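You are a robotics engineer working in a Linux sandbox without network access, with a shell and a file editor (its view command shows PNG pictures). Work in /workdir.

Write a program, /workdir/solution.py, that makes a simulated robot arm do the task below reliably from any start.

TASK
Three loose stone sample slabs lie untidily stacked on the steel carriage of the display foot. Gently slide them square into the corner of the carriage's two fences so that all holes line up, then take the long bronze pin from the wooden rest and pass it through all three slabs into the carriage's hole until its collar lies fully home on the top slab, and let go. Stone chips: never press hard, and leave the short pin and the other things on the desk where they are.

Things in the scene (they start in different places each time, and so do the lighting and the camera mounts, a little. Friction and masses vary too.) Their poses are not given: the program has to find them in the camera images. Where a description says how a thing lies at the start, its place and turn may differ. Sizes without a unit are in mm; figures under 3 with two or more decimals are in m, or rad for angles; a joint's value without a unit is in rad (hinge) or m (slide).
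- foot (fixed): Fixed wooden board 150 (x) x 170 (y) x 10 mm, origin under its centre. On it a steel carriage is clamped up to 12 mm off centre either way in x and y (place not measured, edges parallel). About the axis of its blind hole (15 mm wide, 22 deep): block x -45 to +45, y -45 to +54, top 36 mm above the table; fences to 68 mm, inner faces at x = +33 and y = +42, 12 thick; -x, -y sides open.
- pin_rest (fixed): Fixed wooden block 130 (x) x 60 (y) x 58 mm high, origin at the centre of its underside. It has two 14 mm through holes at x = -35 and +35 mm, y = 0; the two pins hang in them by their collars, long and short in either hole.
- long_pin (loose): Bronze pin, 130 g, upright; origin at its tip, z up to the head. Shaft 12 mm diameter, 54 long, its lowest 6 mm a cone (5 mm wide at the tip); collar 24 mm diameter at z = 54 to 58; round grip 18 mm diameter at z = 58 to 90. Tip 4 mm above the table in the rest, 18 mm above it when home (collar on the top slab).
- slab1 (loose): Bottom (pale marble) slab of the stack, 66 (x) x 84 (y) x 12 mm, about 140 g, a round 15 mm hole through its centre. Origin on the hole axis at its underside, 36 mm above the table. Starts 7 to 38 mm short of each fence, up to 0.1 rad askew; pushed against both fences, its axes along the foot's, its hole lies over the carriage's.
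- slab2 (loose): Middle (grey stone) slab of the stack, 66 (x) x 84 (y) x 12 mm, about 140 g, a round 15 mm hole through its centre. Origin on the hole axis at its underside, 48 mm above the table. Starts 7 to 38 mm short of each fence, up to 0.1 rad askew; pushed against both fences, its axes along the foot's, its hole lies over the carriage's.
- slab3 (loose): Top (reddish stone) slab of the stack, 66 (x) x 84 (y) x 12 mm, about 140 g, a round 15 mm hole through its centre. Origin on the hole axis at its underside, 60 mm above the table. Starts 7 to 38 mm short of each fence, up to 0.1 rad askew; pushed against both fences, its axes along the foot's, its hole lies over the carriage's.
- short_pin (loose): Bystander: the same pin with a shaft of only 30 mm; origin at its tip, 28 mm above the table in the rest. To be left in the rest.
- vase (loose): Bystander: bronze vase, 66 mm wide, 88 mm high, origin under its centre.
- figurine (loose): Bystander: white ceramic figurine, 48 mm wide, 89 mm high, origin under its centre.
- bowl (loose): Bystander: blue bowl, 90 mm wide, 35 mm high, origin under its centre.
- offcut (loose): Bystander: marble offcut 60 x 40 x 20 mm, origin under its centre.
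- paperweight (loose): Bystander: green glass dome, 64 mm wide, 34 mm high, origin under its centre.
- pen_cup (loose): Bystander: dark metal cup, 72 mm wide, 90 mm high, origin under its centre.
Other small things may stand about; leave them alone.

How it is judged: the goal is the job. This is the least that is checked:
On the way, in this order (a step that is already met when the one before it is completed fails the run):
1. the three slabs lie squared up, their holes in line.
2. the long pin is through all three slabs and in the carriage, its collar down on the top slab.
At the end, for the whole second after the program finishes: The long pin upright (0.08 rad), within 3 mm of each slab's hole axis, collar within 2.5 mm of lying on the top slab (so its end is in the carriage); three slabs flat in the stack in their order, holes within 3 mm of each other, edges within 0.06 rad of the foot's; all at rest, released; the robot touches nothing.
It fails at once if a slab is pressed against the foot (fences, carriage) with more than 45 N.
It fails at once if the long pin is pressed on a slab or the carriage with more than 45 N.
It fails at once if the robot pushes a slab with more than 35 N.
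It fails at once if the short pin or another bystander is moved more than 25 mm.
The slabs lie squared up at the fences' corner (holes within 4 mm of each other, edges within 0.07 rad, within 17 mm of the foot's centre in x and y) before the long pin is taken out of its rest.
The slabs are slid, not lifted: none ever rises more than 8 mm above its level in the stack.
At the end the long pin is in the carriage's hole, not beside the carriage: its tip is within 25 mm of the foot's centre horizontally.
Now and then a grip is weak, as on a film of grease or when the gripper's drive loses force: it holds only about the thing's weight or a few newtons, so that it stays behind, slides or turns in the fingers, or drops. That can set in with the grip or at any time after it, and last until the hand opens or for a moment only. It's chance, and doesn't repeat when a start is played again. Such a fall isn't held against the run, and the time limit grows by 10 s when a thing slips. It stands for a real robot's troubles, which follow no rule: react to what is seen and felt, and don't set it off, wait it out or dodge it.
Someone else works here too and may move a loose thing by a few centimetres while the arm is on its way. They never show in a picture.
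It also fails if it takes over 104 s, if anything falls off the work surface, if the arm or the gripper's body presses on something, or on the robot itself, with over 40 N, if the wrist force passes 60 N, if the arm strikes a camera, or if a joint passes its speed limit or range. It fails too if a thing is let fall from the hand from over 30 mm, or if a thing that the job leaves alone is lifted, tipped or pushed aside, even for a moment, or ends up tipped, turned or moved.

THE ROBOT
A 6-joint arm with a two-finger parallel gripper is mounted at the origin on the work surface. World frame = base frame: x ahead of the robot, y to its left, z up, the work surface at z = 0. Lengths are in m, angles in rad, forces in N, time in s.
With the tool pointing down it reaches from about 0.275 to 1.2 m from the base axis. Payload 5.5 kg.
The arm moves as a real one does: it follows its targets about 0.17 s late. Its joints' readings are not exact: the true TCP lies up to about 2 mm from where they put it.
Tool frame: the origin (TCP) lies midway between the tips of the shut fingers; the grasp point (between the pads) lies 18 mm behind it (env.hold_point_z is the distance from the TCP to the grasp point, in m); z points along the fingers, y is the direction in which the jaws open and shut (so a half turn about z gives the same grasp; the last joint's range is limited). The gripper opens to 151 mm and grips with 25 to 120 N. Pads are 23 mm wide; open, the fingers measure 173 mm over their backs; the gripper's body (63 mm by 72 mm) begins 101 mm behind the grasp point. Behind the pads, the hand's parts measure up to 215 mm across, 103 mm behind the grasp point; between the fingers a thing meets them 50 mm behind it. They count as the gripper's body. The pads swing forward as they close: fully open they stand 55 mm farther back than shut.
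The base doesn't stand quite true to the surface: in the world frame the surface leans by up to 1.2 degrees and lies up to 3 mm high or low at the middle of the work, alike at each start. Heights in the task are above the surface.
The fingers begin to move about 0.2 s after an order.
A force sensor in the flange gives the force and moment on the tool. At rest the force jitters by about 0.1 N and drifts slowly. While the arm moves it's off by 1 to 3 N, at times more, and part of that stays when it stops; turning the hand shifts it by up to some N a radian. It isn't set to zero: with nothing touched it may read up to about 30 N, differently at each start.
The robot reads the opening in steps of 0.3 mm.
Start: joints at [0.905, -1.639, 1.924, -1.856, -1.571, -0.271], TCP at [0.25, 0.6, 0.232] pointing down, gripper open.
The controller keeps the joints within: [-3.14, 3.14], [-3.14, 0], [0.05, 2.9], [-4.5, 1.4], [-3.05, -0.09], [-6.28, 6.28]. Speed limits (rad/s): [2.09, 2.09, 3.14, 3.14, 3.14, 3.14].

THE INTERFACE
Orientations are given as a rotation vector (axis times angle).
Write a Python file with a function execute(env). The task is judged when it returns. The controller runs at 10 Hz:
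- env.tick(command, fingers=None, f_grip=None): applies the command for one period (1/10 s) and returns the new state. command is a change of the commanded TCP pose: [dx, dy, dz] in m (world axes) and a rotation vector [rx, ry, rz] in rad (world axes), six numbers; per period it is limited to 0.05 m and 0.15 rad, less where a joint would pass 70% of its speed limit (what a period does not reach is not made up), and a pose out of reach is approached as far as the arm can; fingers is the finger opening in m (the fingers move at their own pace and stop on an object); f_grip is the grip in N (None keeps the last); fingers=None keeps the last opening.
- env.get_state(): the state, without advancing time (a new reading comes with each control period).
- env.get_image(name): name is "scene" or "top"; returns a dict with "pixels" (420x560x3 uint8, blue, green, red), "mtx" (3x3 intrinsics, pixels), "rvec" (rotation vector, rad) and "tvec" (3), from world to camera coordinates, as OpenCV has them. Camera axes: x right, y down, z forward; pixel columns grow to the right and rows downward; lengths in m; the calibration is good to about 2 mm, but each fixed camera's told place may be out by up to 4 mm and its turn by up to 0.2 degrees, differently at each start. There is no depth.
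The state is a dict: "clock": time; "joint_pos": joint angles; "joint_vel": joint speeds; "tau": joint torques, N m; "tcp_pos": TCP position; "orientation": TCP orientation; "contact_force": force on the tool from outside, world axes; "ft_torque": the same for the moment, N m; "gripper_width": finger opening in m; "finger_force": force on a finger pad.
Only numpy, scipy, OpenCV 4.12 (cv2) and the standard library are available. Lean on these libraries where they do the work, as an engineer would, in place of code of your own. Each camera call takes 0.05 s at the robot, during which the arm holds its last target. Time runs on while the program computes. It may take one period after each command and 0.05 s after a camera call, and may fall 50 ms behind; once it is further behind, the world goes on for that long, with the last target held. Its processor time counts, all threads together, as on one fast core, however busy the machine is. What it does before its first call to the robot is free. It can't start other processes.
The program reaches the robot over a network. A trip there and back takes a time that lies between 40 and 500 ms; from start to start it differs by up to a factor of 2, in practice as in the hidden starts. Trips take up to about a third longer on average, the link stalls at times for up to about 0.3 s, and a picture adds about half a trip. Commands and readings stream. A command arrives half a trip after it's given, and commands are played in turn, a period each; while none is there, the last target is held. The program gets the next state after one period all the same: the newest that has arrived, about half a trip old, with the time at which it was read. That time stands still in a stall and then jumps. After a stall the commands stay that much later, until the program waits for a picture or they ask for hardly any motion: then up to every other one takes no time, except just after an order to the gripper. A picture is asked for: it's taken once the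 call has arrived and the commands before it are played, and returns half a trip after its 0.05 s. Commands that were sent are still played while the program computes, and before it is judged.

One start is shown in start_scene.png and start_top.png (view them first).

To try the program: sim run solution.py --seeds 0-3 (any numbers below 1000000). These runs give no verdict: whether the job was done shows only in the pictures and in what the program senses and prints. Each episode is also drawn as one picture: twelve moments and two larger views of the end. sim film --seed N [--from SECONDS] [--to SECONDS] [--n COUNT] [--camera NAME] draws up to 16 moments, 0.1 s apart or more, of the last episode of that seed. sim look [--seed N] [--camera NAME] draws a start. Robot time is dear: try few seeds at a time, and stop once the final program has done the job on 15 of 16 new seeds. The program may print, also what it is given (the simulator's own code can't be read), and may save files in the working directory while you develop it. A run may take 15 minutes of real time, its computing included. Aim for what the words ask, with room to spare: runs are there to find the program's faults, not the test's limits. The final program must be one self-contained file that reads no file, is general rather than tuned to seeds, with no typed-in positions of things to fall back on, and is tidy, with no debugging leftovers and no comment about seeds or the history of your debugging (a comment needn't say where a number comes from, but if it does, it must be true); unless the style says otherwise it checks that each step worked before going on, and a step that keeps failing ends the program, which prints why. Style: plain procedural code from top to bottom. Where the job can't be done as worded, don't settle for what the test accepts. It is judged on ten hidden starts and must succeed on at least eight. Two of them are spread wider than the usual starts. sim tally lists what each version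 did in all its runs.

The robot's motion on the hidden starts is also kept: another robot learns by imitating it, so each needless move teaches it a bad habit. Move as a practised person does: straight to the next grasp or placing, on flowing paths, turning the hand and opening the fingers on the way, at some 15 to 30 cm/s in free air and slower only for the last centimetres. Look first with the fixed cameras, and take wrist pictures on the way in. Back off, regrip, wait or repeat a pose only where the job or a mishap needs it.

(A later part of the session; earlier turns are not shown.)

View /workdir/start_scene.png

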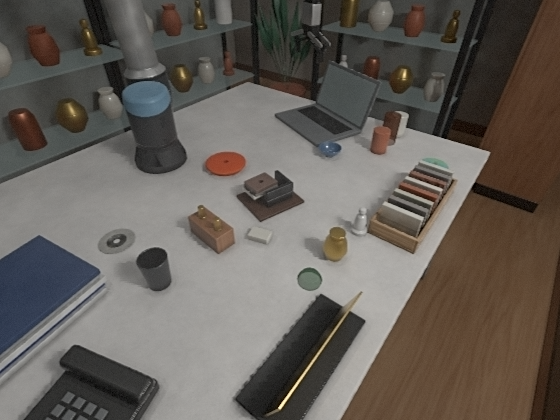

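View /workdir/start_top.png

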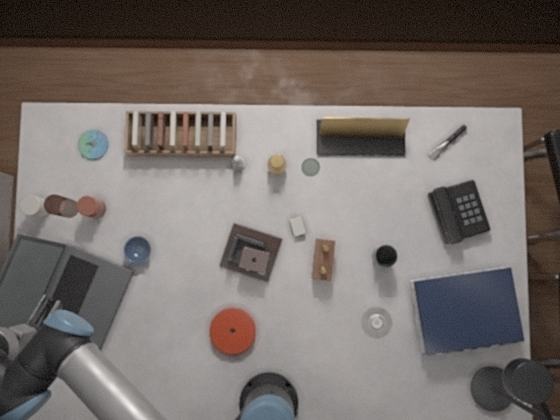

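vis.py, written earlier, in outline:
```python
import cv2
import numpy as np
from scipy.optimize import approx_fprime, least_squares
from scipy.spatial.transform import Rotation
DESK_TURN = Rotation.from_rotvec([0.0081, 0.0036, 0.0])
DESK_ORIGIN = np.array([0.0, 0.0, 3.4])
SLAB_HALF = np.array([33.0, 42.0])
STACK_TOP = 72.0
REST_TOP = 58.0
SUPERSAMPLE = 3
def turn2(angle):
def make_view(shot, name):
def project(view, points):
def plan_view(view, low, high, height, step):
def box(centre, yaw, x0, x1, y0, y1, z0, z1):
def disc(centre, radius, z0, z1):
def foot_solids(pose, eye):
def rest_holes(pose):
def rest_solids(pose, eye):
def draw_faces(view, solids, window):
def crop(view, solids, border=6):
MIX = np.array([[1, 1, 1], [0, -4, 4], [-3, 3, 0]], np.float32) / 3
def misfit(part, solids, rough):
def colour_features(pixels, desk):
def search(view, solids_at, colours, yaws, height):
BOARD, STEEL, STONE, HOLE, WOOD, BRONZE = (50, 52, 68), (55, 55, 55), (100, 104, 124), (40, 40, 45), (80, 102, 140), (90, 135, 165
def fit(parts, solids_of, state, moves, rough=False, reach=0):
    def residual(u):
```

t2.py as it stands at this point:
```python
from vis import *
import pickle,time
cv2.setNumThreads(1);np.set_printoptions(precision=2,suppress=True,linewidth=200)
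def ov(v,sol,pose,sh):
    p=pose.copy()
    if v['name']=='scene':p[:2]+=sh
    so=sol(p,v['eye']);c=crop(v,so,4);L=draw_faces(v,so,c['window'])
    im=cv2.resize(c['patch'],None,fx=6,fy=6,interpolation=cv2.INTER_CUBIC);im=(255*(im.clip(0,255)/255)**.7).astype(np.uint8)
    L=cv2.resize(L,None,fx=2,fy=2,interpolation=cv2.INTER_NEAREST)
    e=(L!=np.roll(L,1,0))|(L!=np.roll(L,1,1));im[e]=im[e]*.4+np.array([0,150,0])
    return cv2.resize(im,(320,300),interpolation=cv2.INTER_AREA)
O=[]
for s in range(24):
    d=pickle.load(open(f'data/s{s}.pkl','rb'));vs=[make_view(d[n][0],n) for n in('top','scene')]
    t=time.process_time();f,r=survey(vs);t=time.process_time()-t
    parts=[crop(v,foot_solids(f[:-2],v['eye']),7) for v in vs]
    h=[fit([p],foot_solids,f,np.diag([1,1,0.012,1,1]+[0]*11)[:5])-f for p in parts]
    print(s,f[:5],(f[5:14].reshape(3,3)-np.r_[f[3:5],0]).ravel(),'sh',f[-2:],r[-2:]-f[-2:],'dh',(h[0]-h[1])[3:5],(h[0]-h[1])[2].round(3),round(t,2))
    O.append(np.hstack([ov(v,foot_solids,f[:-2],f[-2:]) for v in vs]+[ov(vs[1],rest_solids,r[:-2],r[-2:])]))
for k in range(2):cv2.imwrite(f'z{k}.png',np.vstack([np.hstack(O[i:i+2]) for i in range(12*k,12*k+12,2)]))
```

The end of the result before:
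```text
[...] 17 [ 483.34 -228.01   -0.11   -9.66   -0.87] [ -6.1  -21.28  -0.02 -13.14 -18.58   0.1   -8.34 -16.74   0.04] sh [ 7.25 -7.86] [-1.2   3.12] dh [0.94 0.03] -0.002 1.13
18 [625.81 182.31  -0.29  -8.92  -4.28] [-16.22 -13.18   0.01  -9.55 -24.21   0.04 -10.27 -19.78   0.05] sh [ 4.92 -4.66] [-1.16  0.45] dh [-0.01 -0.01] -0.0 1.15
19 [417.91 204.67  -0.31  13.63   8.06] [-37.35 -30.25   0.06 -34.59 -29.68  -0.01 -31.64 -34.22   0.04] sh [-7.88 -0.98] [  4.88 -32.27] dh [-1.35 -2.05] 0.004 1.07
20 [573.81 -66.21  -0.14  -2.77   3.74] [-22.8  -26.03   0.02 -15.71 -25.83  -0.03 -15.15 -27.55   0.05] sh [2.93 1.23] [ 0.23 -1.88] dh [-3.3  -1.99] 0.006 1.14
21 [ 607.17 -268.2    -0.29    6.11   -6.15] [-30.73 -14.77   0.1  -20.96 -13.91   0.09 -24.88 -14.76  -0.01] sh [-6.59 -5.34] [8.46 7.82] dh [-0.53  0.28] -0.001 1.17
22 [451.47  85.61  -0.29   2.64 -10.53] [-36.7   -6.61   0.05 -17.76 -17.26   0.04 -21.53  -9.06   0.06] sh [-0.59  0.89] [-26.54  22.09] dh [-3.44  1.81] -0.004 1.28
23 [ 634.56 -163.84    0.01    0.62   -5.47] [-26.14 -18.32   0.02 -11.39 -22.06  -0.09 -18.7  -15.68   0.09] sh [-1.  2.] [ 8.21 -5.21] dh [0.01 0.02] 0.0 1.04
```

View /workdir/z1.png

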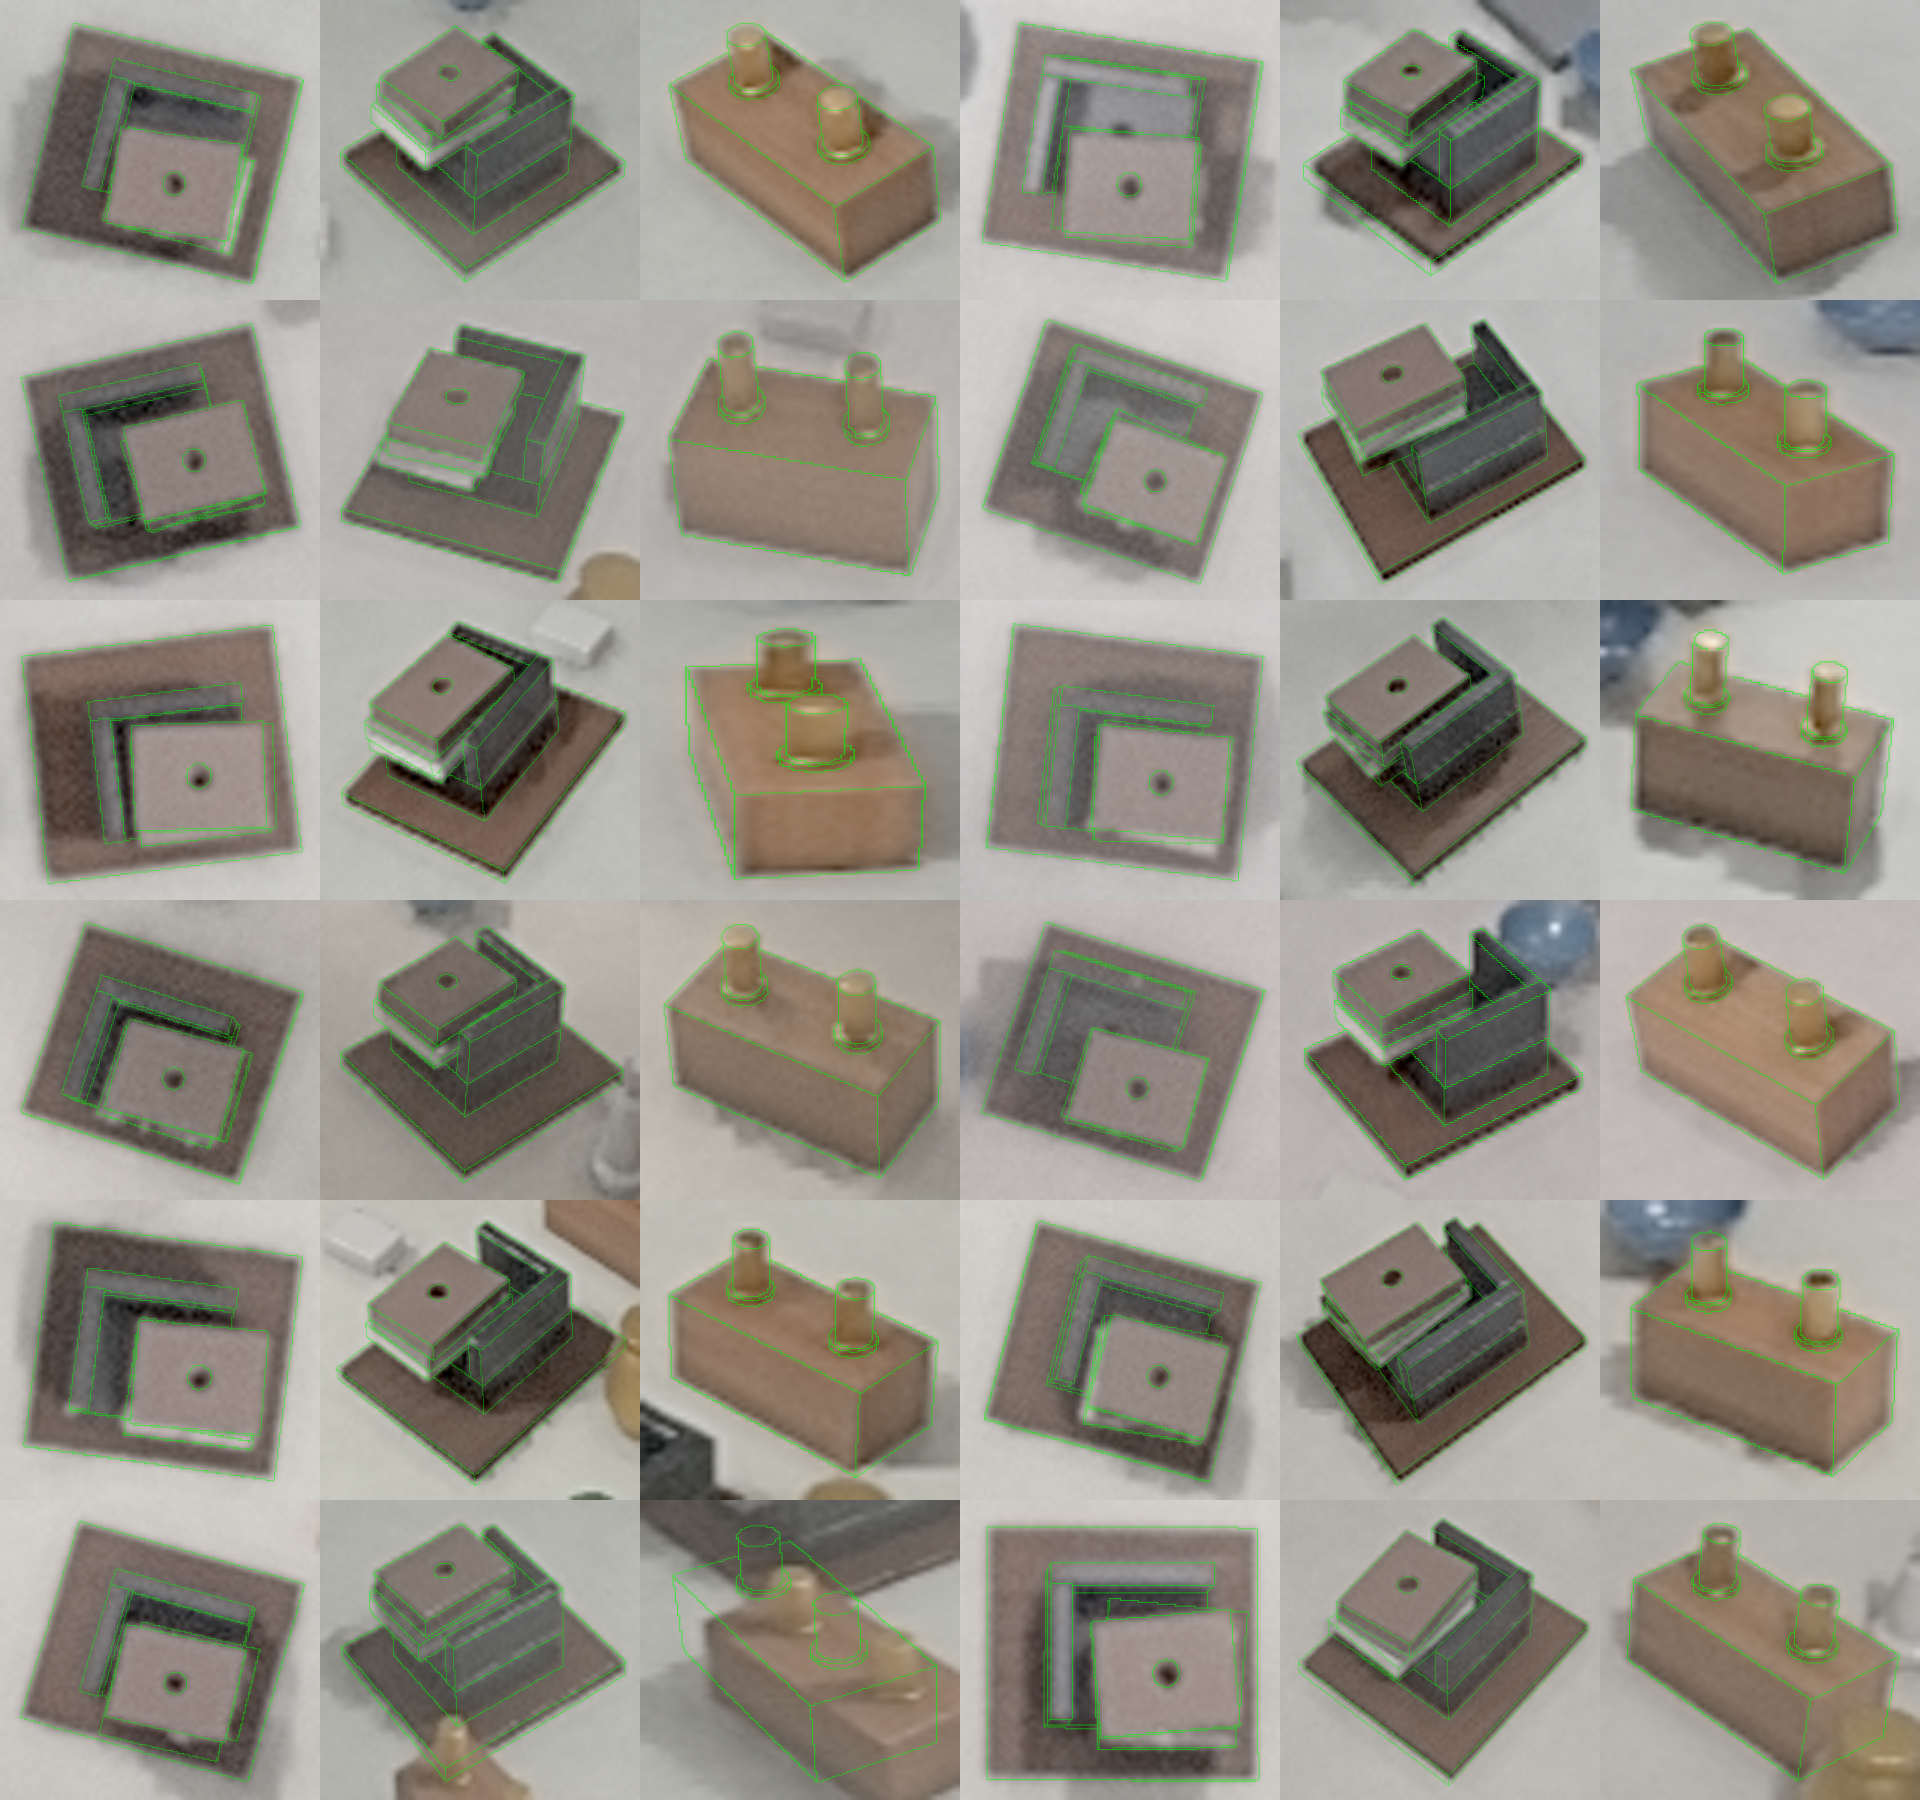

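```bash
cd /workdir; cat > vis.py <<'E'
import itertools

import cv2
import numpy as np
from scipy.spatial.transform import Rotation

# Calibration of the desk in the robot's base frame, measured by touch.
DESK_TURN = Rotation.from_rotvec([0.0081, 0.0036, 0.0])
DESK_ORIGIN = np.array([0.0, 0.0, 3.4])

# Shapes as lists of boxes (low corner, high corner) in their own frames.
BOARD = [((-75, -85, 0), (75, 85, 10))]
CARRIAGE = [((-45, -45, 10), (45, 54, 36)), ((33, -45, 36), (45, 54, 68)), ((-45, 42, 36), (45, 54, 68))]
TOP_SLAB = [((-33, -42, 60), (33, 42, 72))]
STACK = [((-33, -42, 36), (33, 42, 72))]
REST = [((-65, -30, 0), (65, 30, 58))]
PIN_HEADS = [((x - 8, -8, 58), (x + 8, 8, 94)) for x in (-35, 35)]

# Turns blue, green, red into brightness and two emphasised colour differences.
OPPONENT = np.float32([[1, 1, 1], [0, -6, 6], [-5, 5, 0]]) / 3


def turn(yaw):
    return np.array([[np.cos(yaw), -np.sin(yaw), 0], [np.sin(yaw), np.cos(yaw), 0], [0, 0, 1]])


def place(points, pose):
    return np.asarray(points, float) @ turn(pose[2]).T + [pose[0], pose[1], 0]


def make_view(shot):
    camera = Rotation.from_rotvec(np.ravel(shot["rvec"]))
    rotation = (camera * DESK_TURN).as_matrix()
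    shift = camera.apply(DESK_ORIGIN) + 1000 * np.ravel(shot["tvec"])
    pixels = shot["pixels"].astype(np.float32)
    smooth = cv2.transform(cv2.GaussianBlur(pixels, (0, 0), 0.6), OPPONENT)
    level = 8 * (cv2.GaussianBlur(smooth[..., 0], (0, 0), 3) + 20)[..., None]
    return {"pixels": pixels, "eye": -rotation.T @ shift, "matrix": shot["mtx"] @ np.c_[rotation, shift],
            "slopes": [cv2.Sobel(smooth, -1, 1, 0) / level, cv2.Sobel(smooth, -1, 0, 1) / level]}


def project(view, points):
    image = points @ view["matrix"][:, :3].T + view["matrix"][:, 3]
    return (image[..., :2] / image[..., 2:]).astype(np.float32)


def search(view, paint, yaws, height):
    """Coarse pose of a thing anywhere within reach, by matching its painted plan."""
    low, step, half = np.array([150.0, -650.0]), 5.0, 0
    grid = np.mgrid[low[0]:950:step, low[1]:650:step]
    plan = cv2.remap(view["pixels"], project(view, np.dstack([*grid, np.full_like(grid[0], height)])), None,
                     cv2.INTER_LINEAR, borderMode=cv2.BORDER_REPLICATE)
    plan = cv2.transform(np.log((plan + 10) / (np.median(plan, (0, 1)) + 10)), OPPONENT)
    half = int(np.linalg.norm(paint[0][0][0][1][:2]) / step) + 2
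    best = -1.0, None
    for yaw in yaws:
        template = np.full((2 * half + 1, 2 * half + 1, 3), 160, np.float32)
        for boxes, offset, colour in paint:
            for a, b in boxes:
                corners = place(np.add([a, (b[0], a[1], 0), b, (a[0], b[1], 0)], (offset, offset, 0)), (0, 0, yaw))
                cv2.fillConvexPoly(template, np.int32(16 * (corners[:, 1::-1] / step + half)), colour, shift=4)
        template = cv2.GaussianBlur(cv2.transform(np.log((template + 10) / 170), OPPONENT), (0, 0), 0.8)
        _, score, _, spot = cv2.minMaxLoc(cv2.matchTemplate(plan, template, cv2.TM_CCOEFF_NORMED))
        if score > best[0]:
            best = score, np.r_[low + step * (np.array(spot[::-1]) + half), yaw]
    return best


def box_edges(boxes):
    """Points along the boxes' edges, and the edges' directions there."""
    points, directions = [], []
    for box in boxes:
        for axis in range(3):
            choices = list(zip(*box))
            choices[axis] = np.arange(box[0][axis] + 4, box[1][axis] - 3, 4.0)
            found = list(itertools.product(*choices))
            points += found
            directions += [np.eye(3)[axis]] * len(found)
    return np.array(points), np.array(directions)


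def with_ring(edges, centre, radius, count=16):
    angles = np.linspace(0, 2 * np.pi, count, endpoint=False)
    spokes = np.c_[np.cos(angles), np.sin(angles), np.zeros(count)]
    return np.r_[edges[0], centre + radius * spokes], np.r_[edges[1], np.cross([0, 0, 1], spokes)]


def in_sight(view, points, things):
    """Which points no box of the (boxes, pose) things hides from the camera."""
    seen = np.ones(len(points), bool)
    for boxes, pose in things:
        start = (points - [pose[0], pose[1], 0]) @ turn(pose[2])
        ray = (view["eye"] - points) @ turn(pose[2])
        for low, high in boxes:
            a, b = (np.add(low, 0.3) - start) / ray, (np.subtract(high, 0.3) - start) / ray
            seen &= np.maximum(np.minimum(a, b).max(1), 0) > np.maximum(a, b).min(1)
    return seen


def fit(views, edges, pose, reach, things):
    """The pose within reach (x, y, yaw) whose visible edges lie on the strongest colour steps."""
    samples = []
    for view in views:
        points = place(edges[0], pose)
        seen = in_sight(view, points, things)
        along = project(view, points + edges[1] @ turn(pose[2]).T) - project(view, points)
        samples.append((view, edges[0][seen], along[seen]))
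    reach, count = np.array(reach, float), 13
    while reach[0] > 0.4:
        steps = np.linspace(-1, 1, count)
        shifts = np.array(list(itertools.product(steps * reach[0], steps * reach[1], [0])))
        yaws = np.unique(np.linspace(-1, 1, 5) * reach[2])
        scores = np.zeros((len(yaws), len(shifts)))
        for (view, points, along), (row, yaw) in itertools.product(samples, enumerate(yaws)):
            where = project(view, place(points, pose + [0, 0, yaw]) + shifts[:, None])
            du, dv = (cv2.remap(slope, where, None, cv2.INTER_CUBIC) for slope in view["slopes"])
            across = du * along[:, 1, None] - dv * along[:, 0, None]
            scores[row] += (np.einsum("ijk,ijk->ij", across, across) ** 0.4).sum(1)
        row, column = np.unravel_index(scores.argmax(), scores.shape)
        pose = pose + shifts[column] + [0, 0, yaws[row]]
        reach, count = reach * [2.5 / count, 2.5 / count, 0.4], 7
    return pose


def shifted(view, shift):
    """The view corrected so that what it showed at p + shift appears at p."""
    matrix = view["matrix"].copy()
    matrix[:, 3] += matrix[:, :2] @ shift[:2]
    return dict(view, matrix=matrix, eye=view["eye"] - [shift[0], shift[1], 0])


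SLAB_EDGES = with_ring(box_edges(TOP_SLAB), (0, 0, 72), 7.5)
REST_EDGES = with_ring(with_ring(box_edges(REST), (-35, 0, 94), 9), (35, 0, 94), 9)


def survey(views):
    paint = [(BOARD, 0, (50, 52, 68)), (CARRIAGE, 0, (55, 55, 55)), (STACK, -22, (100, 104, 124))]
    score, board = search(views[0], paint, np.arange(-np.pi, np.pi, np.pi / 16), 20)
    slab = np.r_[place([-22, -22, 0], board)[:2], board[2]]
    things = [(BOARD, board), (CARRIAGE, board), (STACK, slab)]
    boards = [fit(views[:1], box_edges(BOARD), board, (10, 10, 0.14), things)]
    boards.append(fit(views[1:], box_edges(BOARD), boards[0], (18, 18, 0.02), things))
    board = np.mean(boards, 0)
    views = [shifted(view, seen - board) for view, seen in zip(views, boards)]
    slab = fit(views, SLAB_EDGES, slab, (22, 22, 0.16), [(STACK, slab)])
    hole = fit(views, box_edges(CARRIAGE), board, (14, 14, 0), [(CARRIAGE, board), (STACK, slab)])
    hole = fit(views, box_edges(CARRIAGE), hole, (2, 2, 0), [(CARRIAGE, hole), (STACK, slab)])
    score2, rest = search(views[0], [(REST, 0, (80, 102, 140)), (PIN_HEADS, 0, (90, 135, 165))],
                         np.arange(-np.pi / 2, np.pi / 2, np.pi / 16), 58)
    things = [(REST, rest), (PIN_HEADS, rest)]
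    rests = [fit(views[:1], REST_EDGES, rest, (10, 10, 0.16), things)]
    things = [(REST, rests[0]), (PIN_HEADS, rests[0])]
    rests.append(fit(views[1:], REST_EDGES, rests[0], (8, 8, 0.03), things))
    return views, board, slab, hole, rests, boards, score, score2
E
cat > t2.py <<'E'
from vis import *
import pickle,time
cv2.setNumThreads(1);np.set_printoptions(precision=2,suppress=True,linewidth=200)
def ov(v,items,things,ctr,half):
    c=project(v,np.r_[ctr[:2],35.]).astype(int);k=160/half
    im=cv2.resize(v['pixels'][c[1]-half:c[1]+half,c[0]-half:c[0]+half],(320,320),interpolation=cv2.INTER_CUBIC);im=(255*(im.clip(0,255)/255)**.7).astype(np.uint8)
    for e,p in items:
        P=place(e[0],p)
        for q in project(v,P[in_sight(v,P,things)]): 
            q=((q-c+half+.5)*k-.5).round().astype(int);cv2.rectangle(im,tuple(q),tuple(q+1),(0,255,0),-1)
    return im
O=[]
for s in range(24):
    d=pickle.load(open(f'data/s{s}.pkl','rb'));t=time.process_time();vs=[make_view(d[n][0]) for n in('top','scene')]
    vs,b,sl,h,rs,bs,s1,s2=survey(vs);t=time.process_time()-t
    th=[(BOARD,b),(CARRIAGE,h),(STACK,sl)];T=turn(b[2])
    hs=[fit([v],box_edges(CARRIAGE),h,(5,5,0),th[1:]) for v in vs];ss=[fit([v],SLAB_EDGES,sl,(5,5,0.03),th[2:]) for v in vs]
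    print(s,round(s1,2),round(s2,2),'hole',(h-b)@T,'slab',(sl-b)@T,'sh',bs[1]-bs[0],'dr',rs[1]-rs[0],'dh',hs[1]-hs[0],'ds',ss[1]-ss[0],round(t,2))
    O.append(np.hstack([ov(v,[(box_edges(BOARD),b),(box_edges(CARRIAGE),h),(SLAB_EDGES,sl)],th,b,38) for v in vs]+[ov(vs[1],[(REST_EDGES,rs[1])],[(REST,rs[1])],rs[1],30)]))
for k in range(2):cv2.imwrite(f'z{k}.png',np.vstack([np.hstack(O[i:i+2]) for i in range(12*k,12*k+12,2)]))
E
OMP_NUM_THREADS=1 python3 t2.py
```

View /workdir/z1.png

```text
0 0.91 0.84 hole [7.61 8.05 0.  ] slab [-25.16 -24.82   0.1 ] sh [-3.56 -2.44 -0.01] dr [-2.67  6.03 -0.  ] dh [-4.68  4.17  0.  ] ds [-5.32  4.36  0.01] 0.34
1 0.86 0.88 hole [-12.66   8.27   0.  ] slab [-20.61 -16.19   0.01] sh [  7.42 -17.85   0.03] dr [-1.85  7.82 -0.  ] dh [-1.67  7.95  0.  ] ds [-2.5   7.5   0.04] 0.33
2 0.89 0.78 hole [8.04 3.84 0.  ] slab [-21.91 -21.13  -0.07] sh [-3.15 -0.41  0.01] dr [-4.51  2.67 -0.01] dh [-2.31 -0.83  0.  ] ds [-0.51 -5.   -0.05] 0.34
3 0.85 0.78 hole [-17.01 -11.44   0.  ] slab [-19.44 -15.53  -0.03] sh [ 1.99 -2.41  0.01] dr [-1.66  3.18  0.  ] dh [-1.67 -0.64  0.  ] ds [-0.32  1.03 -0.04] 0.34
4 0.87 0.88 hole [ 6.39 13.92  0.  ] slab [-21.9  -17.81   0.06] sh [ 2.44 -2.26 -0.  ] dr [-5.15  7.   -0.02] dh [-1.03  4.49  0.  ] ds [-3.33  5.51 -0.02] 0.32
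5 0.86 0.85 hole [10.2   6.56  0.  ] slab [-20.73 -21.91   0.09] sh [ 2.26 -8.85 -0.  ] dr [-0.7   6.85 -0.  ] dh [-0.83  7.18  0.  ] ds [-2.18  7.31  0.01] 0.32
6 0.9 0.87 hole [-12.97  -8.04   0.  ] slab [-23.16 -18.72  -0.08] sh [4.42 0.26 0.01] dr [-2.48  3.82 -0.  ] dh [3.65 3.46 0.  ] ds [-1.15  3.01  0.04] 0.32
7 0.85 0.82 hole [-13.8  -4.    0. ] slab [-19.03 -26.11   0.02] sh [ 4.55  4.58 -0.02] dr [-5.33 -0.33 -0.01] dh [6.79 1.15 0.  ] ds [-4.68  0.51  0.02] 0.33
8 0.87 0.85 hole [-5.05 -0.4   0.  ] slab [-20.8  -22.42  -0.07] sh [ 8.26 -5.85  0.01] dr [-0.51  1.19 -0.  ] dh [0.64 3.85 0.  ] ds [-2.82  3.33  0.03] 0.33
9 0.86 0.87 hole [-2.71  5.63  0.  ] slab [-19.94 -24.66   0.11] sh [-5.11 -6.74  0.  ] dr [-2.48  8.51  0.  ] dh [-4.17  6.99  0.  ] ds [-4.68  4.81  0.01] 0.32
10 0.9 0.84 hole [-3.67  2.79  0.  ] slab [-22.93 -22.61  -0.03] sh [ 6.56 -0.56 -0.  ] dr [-3.82  3.3   0.02] dh [-4.17  3.01  0.  ] ds [-5.    1.35  0.02] 0.34
11 0.85 0.88 hole [-1.17 -4.74  0.  ] slab [-25.4  -18.75  -0.02] sh [ 8.59 -3.41  0.  ] dr [-5.52  1.66 -0.02] dh [-3.01  2.69  0.  ] ds [-6.47  0.83  0.  ] 0.34
12 0.9 0.8 hole [  6.73 -13.19   0.  ] slab [-21.16 -20.71   0.06] sh [  6.77 -14.14   0.02] dr [-2.15  7.67 -0.01] dh [-1.99  3.65  0.  ] ds [0.   1.47 0.08] 0.34
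13 0.84 0.85 hole [ 9.43 -1.67  0.  ] slab [-20.95 -21.81   0.11] sh [  1.27 -10.55  -0.  ] dr [-5.85  9.36  0.  ] dh [-1.15  4.49  0.  ] ds [-1.67  6.67  0.01] 0.32
14 0.85 0.82 hole [ 1.21 18.62  0.  ] slab [-18.77 -22.06   0.01] sh [ 2.85 -7.7   0.  ] dr [-2.85  7.49  0.01] dh [-0.64 -4.87  0.  ] ds [-1.15  7.63  0.03] 0.33
15 0.88 0.86 hole [5.3  6.15 0.  ] slab [-23.34 -23.93  -0.01] sh [ 9.41 -5.74 -0.01] dr [-6.67  3.   -0.02] dh [-5.45  3.65  0.  ] ds [-6.47  0.83 -0.02] 0.33
16 0.86 0.88 hole [ -9.17 -11.04   0.  ] slab [-20.55 -20.02  -0.09] sh [ 9.86 -0.15  0.02] dr [-2.15  3.49 -0.01] dh [-2.31  5.51  0.  ] ds [-2.5   3.65  0.03] 0.33
17 0.89 0.74 hole [-9.56 -1.36  0.  ] slab [-17.84 -17.94   0.03] sh [ 6.15 -8.26  0.  ] dr [1.85 0.33 0.  ] dh [2.5  0.64 0.  ] ds [1.67 0.83 0.  ] 0.33
18 0.88 0.89 hole [-10.67  -3.05   0.  ] slab [-21.2  -24.44   0.06] sh [ 7.85 -9.89 -0.01] dr [-3.82  6.03 -0.01] dh [-1.67  5.32  0.  ] ds [-3.01  2.18  0.04] 0.32
19 0.87 0.74 hole [ 4.35 10.13  0.  ] slab [-19.14 -27.02   0.07] sh [ 1.43 -7.4  -0.03] dr [-6.67  4.    0.  ] dh [-5.83  5.19  0.  ] ds [-5.83  4.49  0.03] 0.33
20 0.86 0.85 hole [-6.36  5.02  0.  ] slab [-22.35 -22.38   0.09] sh [ 6.12 -1.85 -0.01] dr [-2.67  1.97 -0.02] dh [-0.83  1.15  0.  ] ds [-4.17  0.83  0.03] 0.34
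21 0.87 0.82 hole [ 1.6  -6.56  0.  ] slab [-23.25 -21.36  -0.02] sh [-2.26 -6.56 -0.01] dr [-5.52  6.34 -0.  ] dh [-4.49  1.99  0.  ] ds [-5.83 -3.14  0.  ] 0.36
22 0.85 0.82 hole [ 1.61 -9.88  0.  ] slab [-18.48 -20.76   0.07] sh [ 4.3  -2.26 -0.02] dr [-4.64  4.   -0.01] dh [-1.03  0.    0.  ] ds [-5.83  4.68  0.03] 0.33
23 0.83 0.81 hole [ 0.25 -5.77  0.  ] slab [-20.34 -20.21   0.12] sh [0.89 0.74 0.  ] dr [-1.52  4.   -0.01] dh [-3.85  4.36  0.  ] ds [-1.67  2.69 -0.01] 0.34
```

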